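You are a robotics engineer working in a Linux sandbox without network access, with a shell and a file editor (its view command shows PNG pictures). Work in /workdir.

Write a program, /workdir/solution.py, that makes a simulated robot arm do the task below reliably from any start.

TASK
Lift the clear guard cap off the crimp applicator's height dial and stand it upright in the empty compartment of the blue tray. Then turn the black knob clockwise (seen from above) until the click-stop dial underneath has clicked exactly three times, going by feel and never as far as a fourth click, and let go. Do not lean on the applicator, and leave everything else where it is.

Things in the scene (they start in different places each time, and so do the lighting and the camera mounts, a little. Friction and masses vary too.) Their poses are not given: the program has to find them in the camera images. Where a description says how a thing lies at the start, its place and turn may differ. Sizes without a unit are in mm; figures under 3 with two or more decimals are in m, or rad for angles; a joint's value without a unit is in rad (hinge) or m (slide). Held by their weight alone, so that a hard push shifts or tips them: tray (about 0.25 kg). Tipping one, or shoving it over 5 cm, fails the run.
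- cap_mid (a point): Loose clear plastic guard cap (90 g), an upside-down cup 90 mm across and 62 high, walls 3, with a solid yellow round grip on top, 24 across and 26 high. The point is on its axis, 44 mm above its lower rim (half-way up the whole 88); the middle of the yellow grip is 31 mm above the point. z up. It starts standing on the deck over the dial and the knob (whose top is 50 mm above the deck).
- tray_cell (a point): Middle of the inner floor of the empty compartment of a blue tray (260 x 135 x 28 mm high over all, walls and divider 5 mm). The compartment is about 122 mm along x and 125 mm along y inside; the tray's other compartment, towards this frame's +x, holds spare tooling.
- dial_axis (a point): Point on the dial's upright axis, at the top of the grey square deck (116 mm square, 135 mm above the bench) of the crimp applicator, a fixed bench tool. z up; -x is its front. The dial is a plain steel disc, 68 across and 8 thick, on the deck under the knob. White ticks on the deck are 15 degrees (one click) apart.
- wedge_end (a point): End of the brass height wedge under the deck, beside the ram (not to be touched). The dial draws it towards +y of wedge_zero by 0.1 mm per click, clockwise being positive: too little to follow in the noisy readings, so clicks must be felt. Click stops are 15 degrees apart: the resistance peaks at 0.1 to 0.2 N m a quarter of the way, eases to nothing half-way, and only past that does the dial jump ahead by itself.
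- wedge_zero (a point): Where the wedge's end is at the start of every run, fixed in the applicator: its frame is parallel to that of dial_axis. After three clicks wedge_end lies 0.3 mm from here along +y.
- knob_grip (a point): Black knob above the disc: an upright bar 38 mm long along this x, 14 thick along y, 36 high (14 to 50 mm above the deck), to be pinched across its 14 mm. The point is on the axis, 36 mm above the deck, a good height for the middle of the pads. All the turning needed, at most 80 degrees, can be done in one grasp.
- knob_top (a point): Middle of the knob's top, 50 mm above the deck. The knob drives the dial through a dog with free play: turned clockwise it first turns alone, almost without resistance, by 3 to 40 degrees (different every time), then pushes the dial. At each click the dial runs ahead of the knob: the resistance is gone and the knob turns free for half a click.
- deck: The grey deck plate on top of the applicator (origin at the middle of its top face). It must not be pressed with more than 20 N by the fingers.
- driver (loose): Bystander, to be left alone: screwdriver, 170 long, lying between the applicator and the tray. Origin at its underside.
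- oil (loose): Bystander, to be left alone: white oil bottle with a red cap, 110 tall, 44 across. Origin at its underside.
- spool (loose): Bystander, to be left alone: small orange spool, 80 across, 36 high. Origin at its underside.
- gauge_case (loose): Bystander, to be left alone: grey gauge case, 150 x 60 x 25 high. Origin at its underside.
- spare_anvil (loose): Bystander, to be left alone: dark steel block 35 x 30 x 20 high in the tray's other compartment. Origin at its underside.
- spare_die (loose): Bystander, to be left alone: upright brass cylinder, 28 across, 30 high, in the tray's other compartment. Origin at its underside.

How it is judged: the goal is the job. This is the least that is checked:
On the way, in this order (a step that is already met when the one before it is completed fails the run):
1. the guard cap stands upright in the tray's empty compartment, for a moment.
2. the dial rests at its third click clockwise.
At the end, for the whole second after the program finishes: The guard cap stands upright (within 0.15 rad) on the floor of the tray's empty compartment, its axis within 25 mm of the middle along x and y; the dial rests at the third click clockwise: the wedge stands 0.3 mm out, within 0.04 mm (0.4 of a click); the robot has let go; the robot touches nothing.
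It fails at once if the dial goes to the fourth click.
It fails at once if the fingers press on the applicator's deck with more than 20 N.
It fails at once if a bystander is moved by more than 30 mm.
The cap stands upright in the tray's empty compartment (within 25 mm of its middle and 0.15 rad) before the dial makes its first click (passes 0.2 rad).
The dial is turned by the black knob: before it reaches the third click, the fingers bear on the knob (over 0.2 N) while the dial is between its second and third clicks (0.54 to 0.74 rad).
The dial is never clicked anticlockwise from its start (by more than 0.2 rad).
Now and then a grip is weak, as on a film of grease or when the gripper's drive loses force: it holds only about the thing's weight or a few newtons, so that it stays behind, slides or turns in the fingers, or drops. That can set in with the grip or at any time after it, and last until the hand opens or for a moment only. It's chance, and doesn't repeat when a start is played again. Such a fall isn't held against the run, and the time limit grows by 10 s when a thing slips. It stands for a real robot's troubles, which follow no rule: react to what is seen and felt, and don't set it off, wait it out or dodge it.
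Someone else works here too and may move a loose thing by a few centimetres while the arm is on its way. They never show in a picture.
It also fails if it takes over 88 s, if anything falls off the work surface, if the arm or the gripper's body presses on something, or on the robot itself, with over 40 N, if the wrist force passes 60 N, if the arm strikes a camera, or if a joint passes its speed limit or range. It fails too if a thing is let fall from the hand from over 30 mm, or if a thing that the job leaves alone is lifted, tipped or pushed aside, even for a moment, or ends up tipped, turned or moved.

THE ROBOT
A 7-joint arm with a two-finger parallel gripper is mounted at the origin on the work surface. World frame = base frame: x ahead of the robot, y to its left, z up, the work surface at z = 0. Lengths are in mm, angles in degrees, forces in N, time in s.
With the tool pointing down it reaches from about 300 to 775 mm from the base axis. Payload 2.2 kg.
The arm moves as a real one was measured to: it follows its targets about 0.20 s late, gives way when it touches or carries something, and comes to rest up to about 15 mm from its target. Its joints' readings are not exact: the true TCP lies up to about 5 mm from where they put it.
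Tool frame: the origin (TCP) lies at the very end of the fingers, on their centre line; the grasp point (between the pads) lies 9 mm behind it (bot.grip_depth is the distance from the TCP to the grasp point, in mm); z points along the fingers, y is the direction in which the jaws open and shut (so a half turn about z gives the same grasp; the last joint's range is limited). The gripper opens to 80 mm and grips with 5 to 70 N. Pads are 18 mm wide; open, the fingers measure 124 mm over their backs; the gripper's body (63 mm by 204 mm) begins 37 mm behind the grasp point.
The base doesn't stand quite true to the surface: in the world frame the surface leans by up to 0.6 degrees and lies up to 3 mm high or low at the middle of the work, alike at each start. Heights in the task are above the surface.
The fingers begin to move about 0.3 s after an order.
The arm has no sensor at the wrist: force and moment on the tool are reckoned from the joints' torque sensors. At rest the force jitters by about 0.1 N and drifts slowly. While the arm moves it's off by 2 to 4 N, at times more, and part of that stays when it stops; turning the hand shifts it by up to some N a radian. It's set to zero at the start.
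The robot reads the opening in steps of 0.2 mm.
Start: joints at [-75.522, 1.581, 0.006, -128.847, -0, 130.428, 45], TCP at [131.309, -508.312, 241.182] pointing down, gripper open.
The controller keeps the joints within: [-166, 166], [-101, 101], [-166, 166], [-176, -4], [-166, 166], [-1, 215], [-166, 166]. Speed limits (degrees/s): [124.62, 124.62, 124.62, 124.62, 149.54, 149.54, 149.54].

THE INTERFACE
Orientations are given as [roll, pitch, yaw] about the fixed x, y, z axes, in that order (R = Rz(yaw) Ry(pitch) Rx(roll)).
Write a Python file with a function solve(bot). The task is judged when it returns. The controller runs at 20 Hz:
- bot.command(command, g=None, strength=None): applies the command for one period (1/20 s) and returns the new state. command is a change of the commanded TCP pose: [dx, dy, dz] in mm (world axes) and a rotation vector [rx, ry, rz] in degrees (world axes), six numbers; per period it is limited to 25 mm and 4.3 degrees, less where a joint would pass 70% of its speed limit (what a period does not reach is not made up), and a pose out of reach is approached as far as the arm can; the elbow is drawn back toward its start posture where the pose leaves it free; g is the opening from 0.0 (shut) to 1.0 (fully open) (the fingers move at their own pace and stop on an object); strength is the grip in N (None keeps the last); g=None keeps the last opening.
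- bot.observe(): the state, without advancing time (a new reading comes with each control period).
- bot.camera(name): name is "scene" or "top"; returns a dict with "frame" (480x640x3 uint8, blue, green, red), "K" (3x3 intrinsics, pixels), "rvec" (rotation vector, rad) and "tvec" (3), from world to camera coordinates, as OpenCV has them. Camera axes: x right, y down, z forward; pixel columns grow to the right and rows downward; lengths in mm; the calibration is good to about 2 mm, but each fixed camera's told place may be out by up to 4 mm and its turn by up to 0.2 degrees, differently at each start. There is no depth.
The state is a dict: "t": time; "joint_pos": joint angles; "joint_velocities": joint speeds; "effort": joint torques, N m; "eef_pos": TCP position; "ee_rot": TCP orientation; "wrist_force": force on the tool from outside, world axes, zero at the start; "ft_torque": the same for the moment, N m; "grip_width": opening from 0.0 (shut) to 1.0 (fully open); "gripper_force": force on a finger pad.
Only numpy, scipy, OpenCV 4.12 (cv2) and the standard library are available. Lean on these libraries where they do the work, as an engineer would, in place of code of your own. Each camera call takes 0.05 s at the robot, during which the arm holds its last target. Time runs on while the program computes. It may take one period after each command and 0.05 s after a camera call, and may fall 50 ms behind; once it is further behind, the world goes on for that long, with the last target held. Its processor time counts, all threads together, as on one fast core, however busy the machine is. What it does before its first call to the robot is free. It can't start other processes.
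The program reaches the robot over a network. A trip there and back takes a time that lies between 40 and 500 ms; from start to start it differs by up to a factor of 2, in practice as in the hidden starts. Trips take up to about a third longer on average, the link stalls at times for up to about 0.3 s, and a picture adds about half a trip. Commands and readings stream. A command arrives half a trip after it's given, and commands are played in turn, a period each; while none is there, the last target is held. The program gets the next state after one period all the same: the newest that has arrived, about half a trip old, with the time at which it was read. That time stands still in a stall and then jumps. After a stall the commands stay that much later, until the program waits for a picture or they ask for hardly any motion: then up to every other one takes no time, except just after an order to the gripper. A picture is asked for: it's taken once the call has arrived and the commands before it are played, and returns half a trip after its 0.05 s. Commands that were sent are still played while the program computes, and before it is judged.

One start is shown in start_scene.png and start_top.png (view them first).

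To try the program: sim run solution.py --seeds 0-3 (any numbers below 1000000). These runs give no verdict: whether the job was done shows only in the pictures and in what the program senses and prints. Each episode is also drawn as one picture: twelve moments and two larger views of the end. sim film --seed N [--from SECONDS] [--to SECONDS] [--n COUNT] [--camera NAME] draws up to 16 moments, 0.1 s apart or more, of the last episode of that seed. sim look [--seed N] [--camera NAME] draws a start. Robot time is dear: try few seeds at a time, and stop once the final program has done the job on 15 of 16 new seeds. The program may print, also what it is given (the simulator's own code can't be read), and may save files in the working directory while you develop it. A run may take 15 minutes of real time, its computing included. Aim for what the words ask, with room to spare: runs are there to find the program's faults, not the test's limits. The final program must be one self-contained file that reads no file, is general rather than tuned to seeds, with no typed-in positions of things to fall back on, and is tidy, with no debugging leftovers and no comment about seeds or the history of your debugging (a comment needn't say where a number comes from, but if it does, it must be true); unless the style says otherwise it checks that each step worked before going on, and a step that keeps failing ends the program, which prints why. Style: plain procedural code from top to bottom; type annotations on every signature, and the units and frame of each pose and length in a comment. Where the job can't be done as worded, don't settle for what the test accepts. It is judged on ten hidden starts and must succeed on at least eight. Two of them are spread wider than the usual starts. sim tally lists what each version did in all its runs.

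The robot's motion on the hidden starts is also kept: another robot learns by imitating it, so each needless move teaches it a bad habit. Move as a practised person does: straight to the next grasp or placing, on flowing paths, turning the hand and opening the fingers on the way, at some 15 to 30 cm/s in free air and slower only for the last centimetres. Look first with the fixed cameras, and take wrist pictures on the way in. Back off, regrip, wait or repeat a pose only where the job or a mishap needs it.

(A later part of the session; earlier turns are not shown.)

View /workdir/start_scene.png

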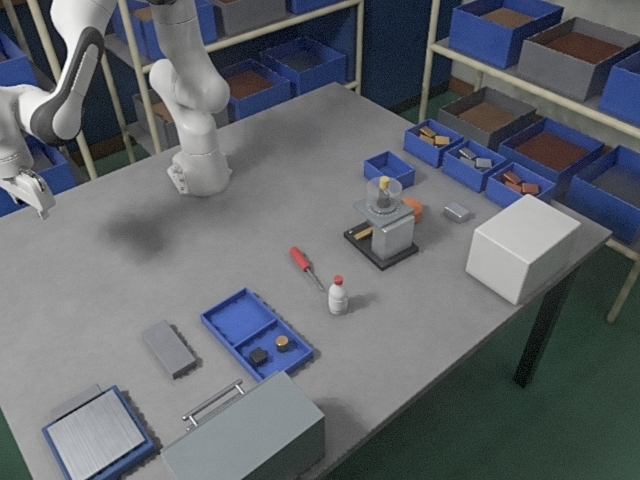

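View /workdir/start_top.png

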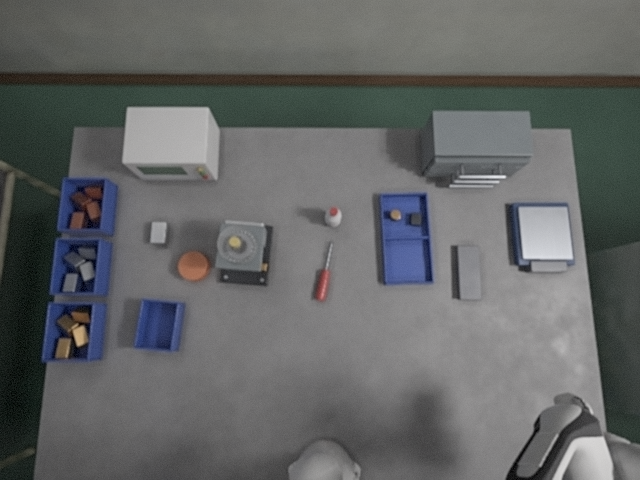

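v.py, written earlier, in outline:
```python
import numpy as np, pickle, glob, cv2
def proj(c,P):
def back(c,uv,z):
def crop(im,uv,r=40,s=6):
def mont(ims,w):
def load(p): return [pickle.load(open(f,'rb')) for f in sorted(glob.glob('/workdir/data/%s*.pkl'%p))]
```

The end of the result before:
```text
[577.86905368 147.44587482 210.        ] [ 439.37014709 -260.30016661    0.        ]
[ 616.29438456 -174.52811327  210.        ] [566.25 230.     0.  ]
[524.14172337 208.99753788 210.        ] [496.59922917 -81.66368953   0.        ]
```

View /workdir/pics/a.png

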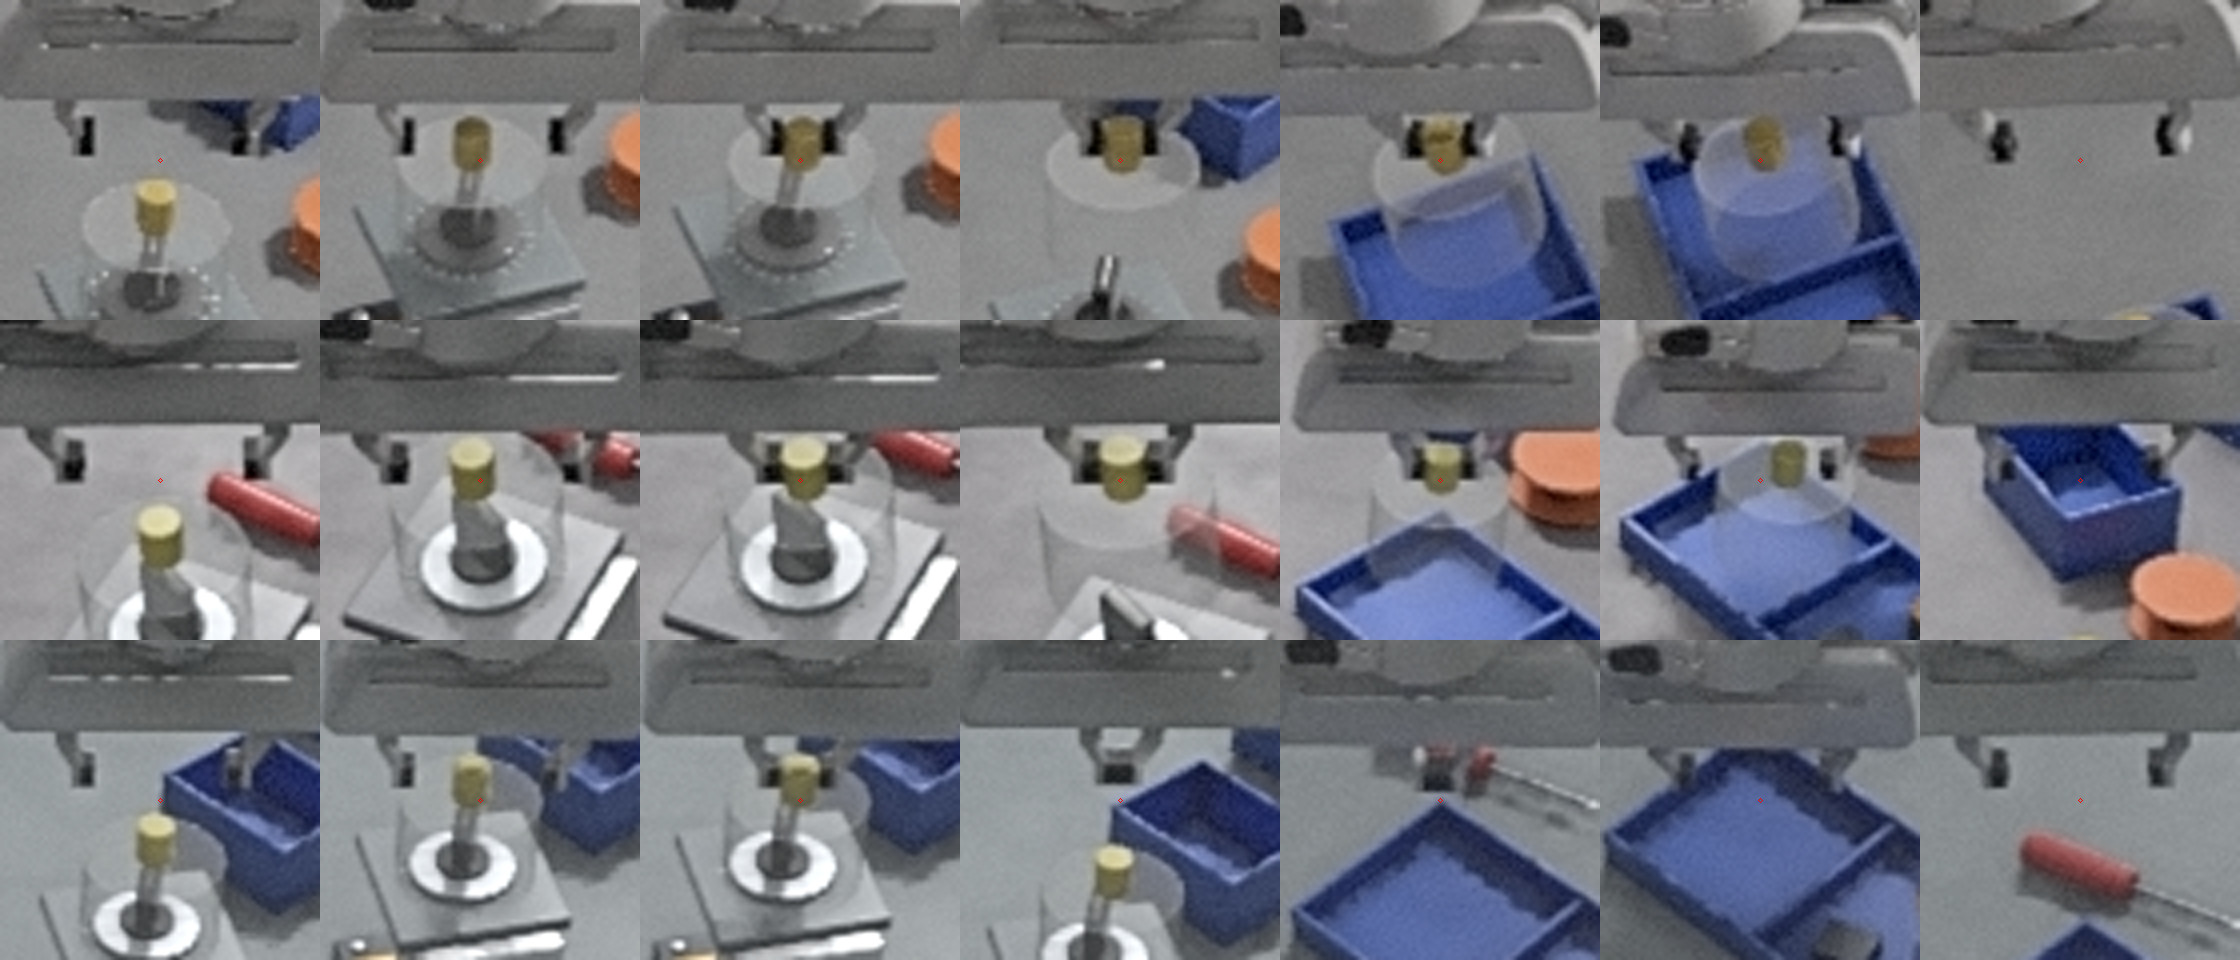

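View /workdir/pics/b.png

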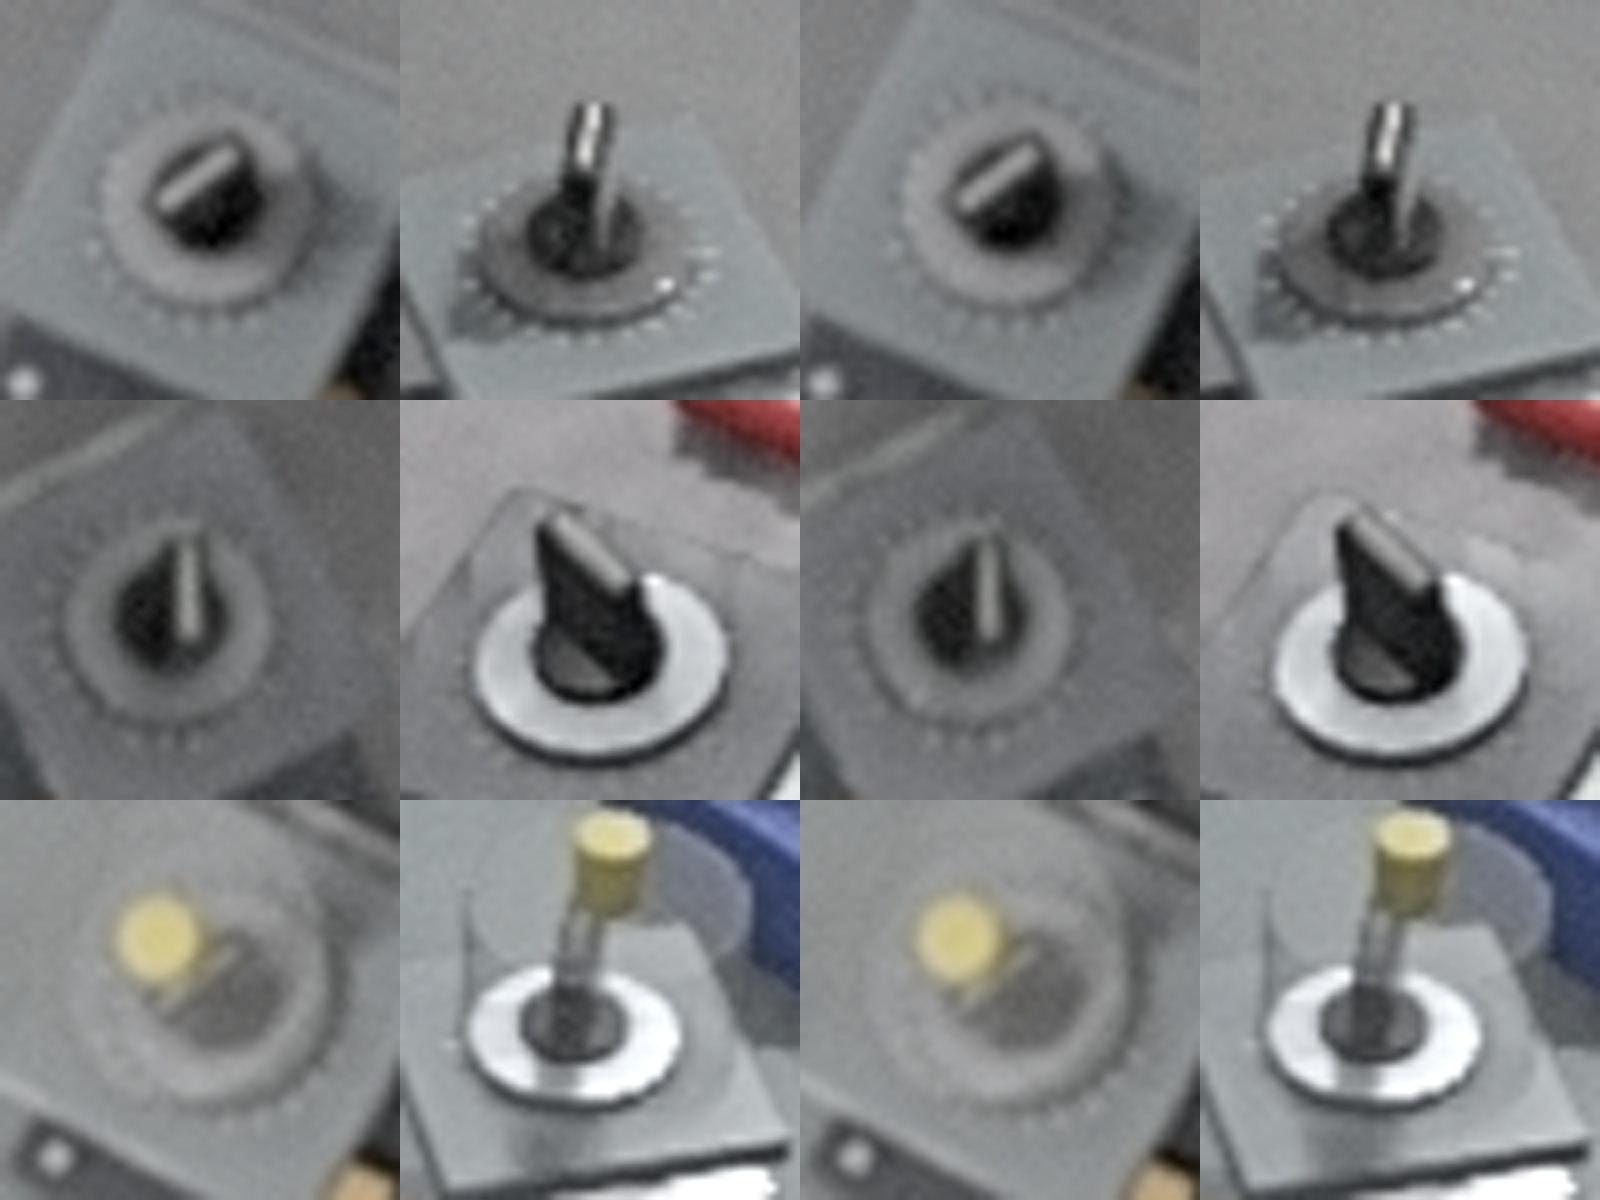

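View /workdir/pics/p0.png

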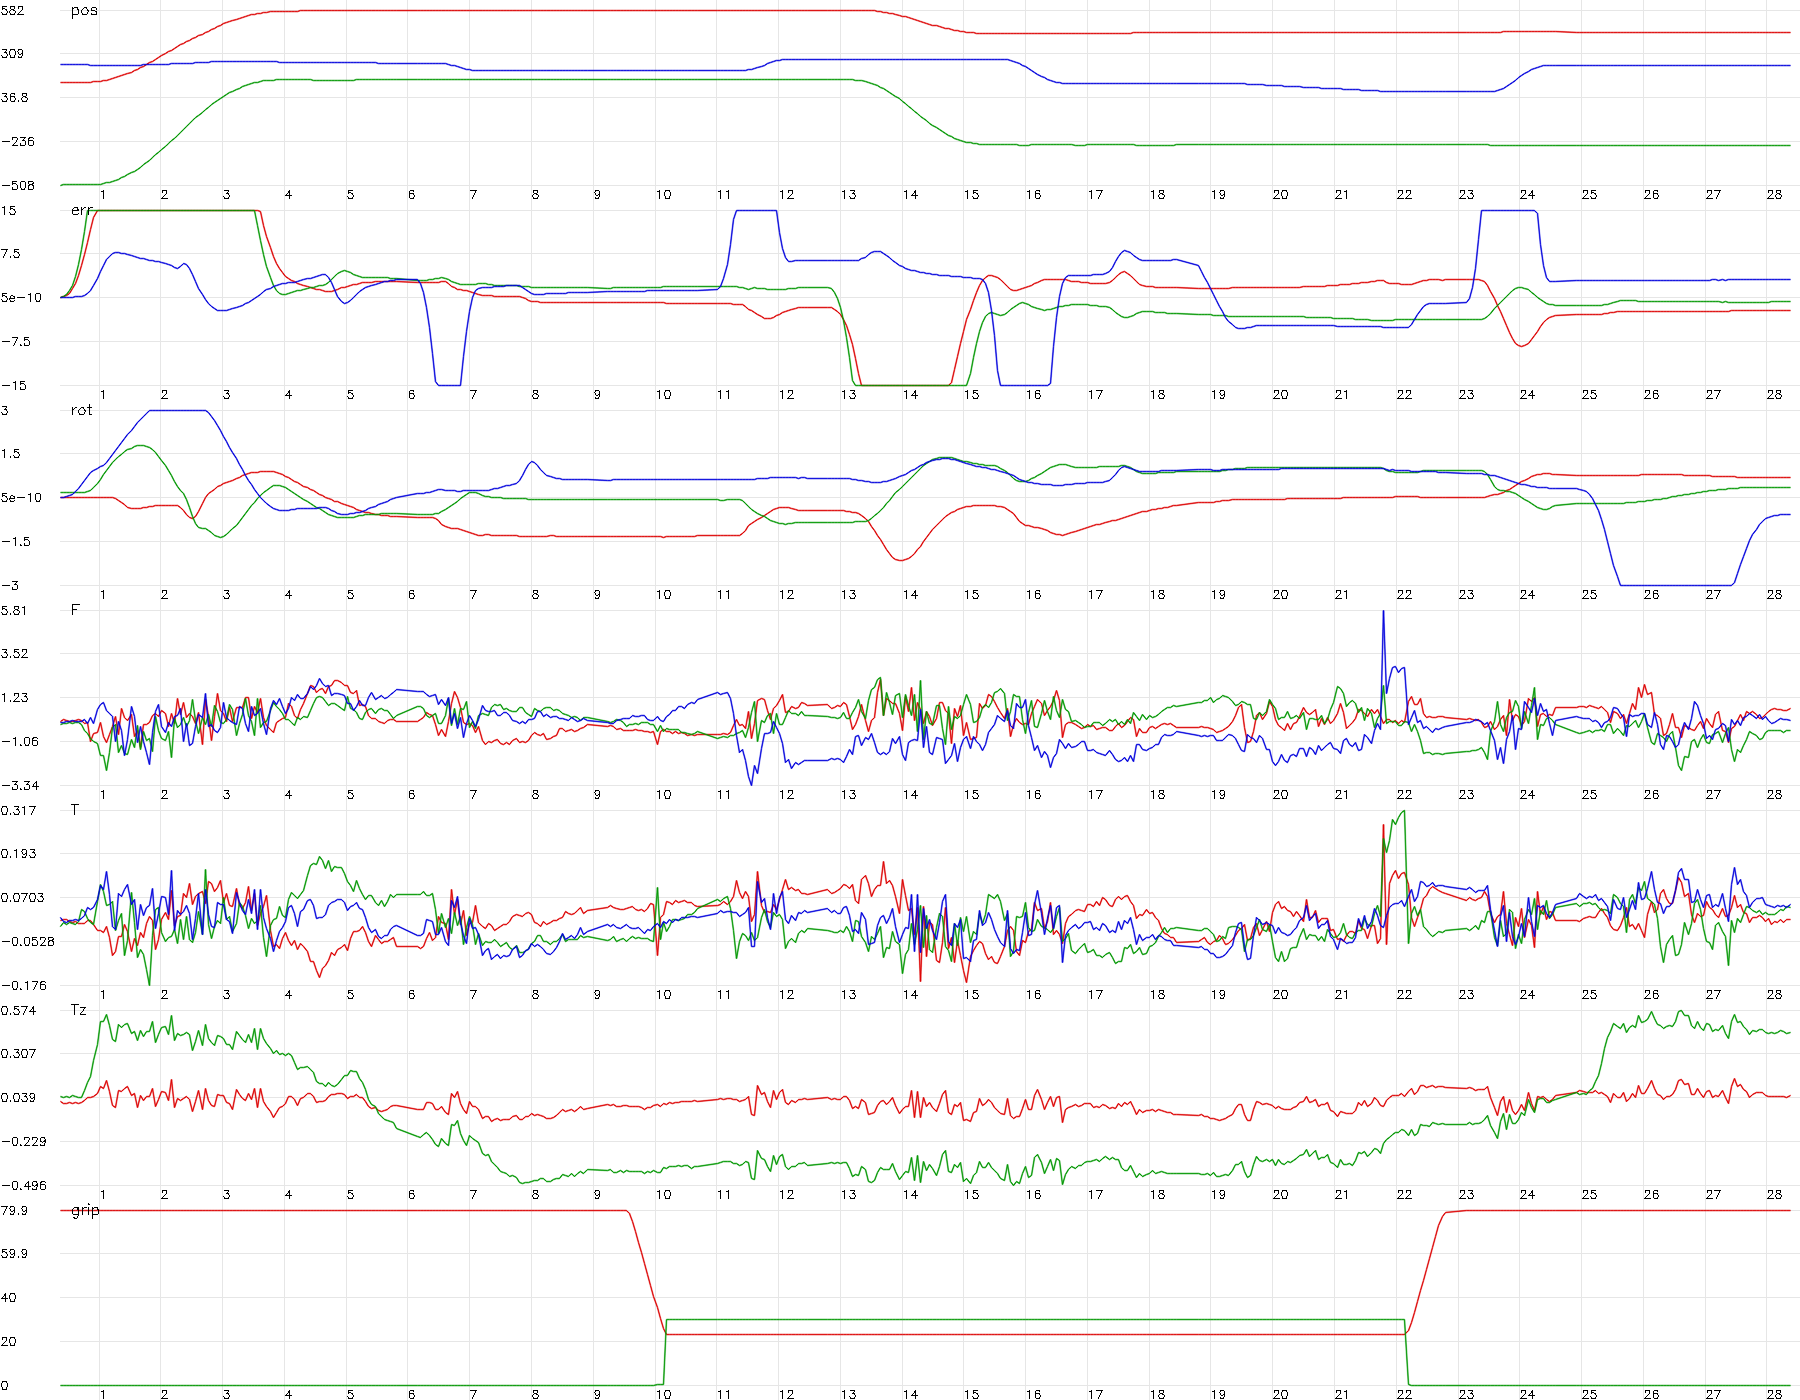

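```bash
cd /workdir; cat > t4.py <<'E'
from v import *
E=load('e1');A=[]
L,P,G,C=E[1]
for tag,v,s in [P[0]]+P[-4:]:
    A.append(crop(v[1]['frame'],proj(v[1],C+[0,0,30])[0],50,4))
cv2.imwrite('pics/a.png',mont(A,5))
for L,P,G,C in E:
  t=np.array([s['t'] for c,s in L]);print(np.unique(np.diff(t).round(3),return_counts=True))
L=E[0][0]
for c,s in L[-70:]: print(round(s['t'],3),c[3].round(3),s['ee_rot'][2].round(3),s['joint_pos'][6].round(3),s['joint_velocities'][6].round(2),s['effort'][6].round(3),s['ft_torque'][2].round(3))
E
python3 t4.py
```

View /workdir/pics/a.png

View /workdir/pics/p1.png

```text
(array([0.05 , 0.333, 0.342]), array([513,   4,   3]))
(array([0.05 , 0.275, 0.283]), array([522,   5,   2]))
(array([0.   , 0.05 , 0.25 , 0.283]), array([  4, 517,   1,   7]))
24.925 -39.48 -39.782 53.586 -0.0 0.069 0.069
24.975 -39.493 -39.782 53.586 0.06 0.059 0.083
25.025 -39.525 -39.781 53.586 0.05 0.065 0.074
25.075 -39.585 -39.782 53.586 0.04 0.06 0.067
25.125 -39.682 -39.782 53.586 0.05 0.081 0.072
25.175 -39.821 -39.781 53.587 0.01 0.094 0.071
25.225 -40.008 -39.782 53.585 0.09 0.134 0.08
25.275 -40.247 -39.787 53.587 0.01 0.174 0.061
25.325 -40.543 -39.793 53.586 -0.03 0.245 0.068
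25.375 -40.898 -39.804 53.586 0.05 0.342 0.057
25.425 -41.315 -39.82 53.586 -0.0 0.406 0.046
25.475 -41.795 -39.861 53.607 1.17 0.443 0.007
25.525 -42.339 -39.995 53.719 3.26 0.491 0.065
25.575 -42.947 -40.226 53.93 5.15 0.47 0.041
25.625 -43.619 -40.538 54.23 6.81 0.462 0.037
25.675 -44.353 -40.922 54.609 8.3 0.492 0.071
25.725 -45.148 -41.38 55.065 9.75 0.434 0.014
25.775 -46.002 -41.906 55.594 11.21 0.467 0.035
25.825 -46.911 -42.499 56.19 12.57 0.482 0.061
25.875 -47.874 -43.157 56.851 13.97 0.468 0.036
25.925 -48.885 -43.877 57.576 14.98 0.54 0.112
25.975 -49.942 -44.66 58.36 16.21 0.498 0.064
26.025 -51.041 -45.499 59.202 17.44 0.503 0.066
26.075 -52.176 -46.397 60.1 18.48 0.518 0.096
26.125 -53.343 -47.345 61.048 19.54 0.565 0.142
26.175 -54.537 -48.342 62.046 20.52 0.524 0.092
26.225 -55.753 -49.386 63.088 21.3 0.483 0.057
26.275 -56.986 -50.468 64.171 22.16 0.479 0.054
26.325 -58.229 -51.588 65.291 22.76 0.461 0.026
26.375 -59.478 -52.738 66.442 23.38 0.474 0.046
26.425 -60.728 -53.916 67.62 23.71 0.477 0.045
26.475 -61.971 -55.116 68.821 24.15 0.473 0.056
26.525 -63.204 -56.332 70.037 24.52 0.502 0.09
26.575 -64.42 -57.56 71.266 24.63 0.563 0.142
26.625 -65.614 -58.794 72.5 24.75 0.574 0.152
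26.675 -66.781 -60.027 73.734 24.61 0.542 0.12
26.725 -67.916 -61.256 74.964 24.49 0.54 0.122
26.775 -69.015 -62.475 76.183 24.24 0.48 0.057
26.825 -70.072 -63.678 77.387 23.85 0.459 0.059
26.875 -71.083 -64.86 78.569 23.44 0.505 0.094
26.925 -72.046 -66.015 79.725 22.79 0.467 0.066
26.975 -72.955 -67.14 80.85 22.13 0.451 0.041
27.025 -73.809 -68.23 81.939 21.46 0.492 0.077
27.075 -74.604 -69.279 82.989 20.56 0.483 0.079
27.125 -75.338 -70.282 83.993 19.57 0.442 0.041
27.175 -76.01 -71.24 84.951 18.65 0.452 0.051
27.225 -76.618 -72.145 85.856 17.54 0.451 0.045
27.275 -77.162 -72.997 86.708 16.46 0.476 0.082
27.325 -77.642 -73.79 87.501 15.34 0.429 0.041
27.375 -78.059 -74.523 88.235 14.04 0.399 0.004
27.425 -78.414 -75.197 88.908 12.93 0.501 0.106
27.475 -78.71 -75.808 89.52 11.54 0.547 0.154
27.525 -78.949 -76.358 90.068 10.4 0.497 0.107
27.575 -79.136 -76.844 90.555 9.15 0.504 0.121
27.625 -79.275 -77.269 90.98 7.89 0.474 0.088
27.675 -79.372 -77.633 91.345 6.69 0.455 0.076
27.725 -79.432 -77.941 91.653 5.58 0.425 0.041
27.775 -79.464 -78.193 91.905 4.64 0.446 0.057
27.825 -79.477 -78.396 92.107 3.62 0.441 0.067
27.875 -79.478 -78.551 92.261 2.6 0.454 0.068
27.925 -79.478 -78.667 92.377 1.88 0.455 0.072
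27.975 -79.478 -78.747 92.457 1.34 0.436 0.051
28.025 -79.478 -78.8 92.51 0.88 0.431 0.047
28.075 -79.478 -78.838 92.546 0.61 0.436 0.044
28.125 -79.478 -78.861 92.569 0.31 0.433 0.043
28.175 -79.478 -78.875 92.583 0.2 0.439 0.047
28.225 -79.478 -78.886 92.593 0.17 0.447 0.044
28.275 -79.478 -78.891 92.597 0.16 0.44 0.047
28.325 -79.478 -78.896 92.603 0.11 0.432 0.042
28.375 -79.478 -78.898 92.604 0.04 0.439 0.05
```

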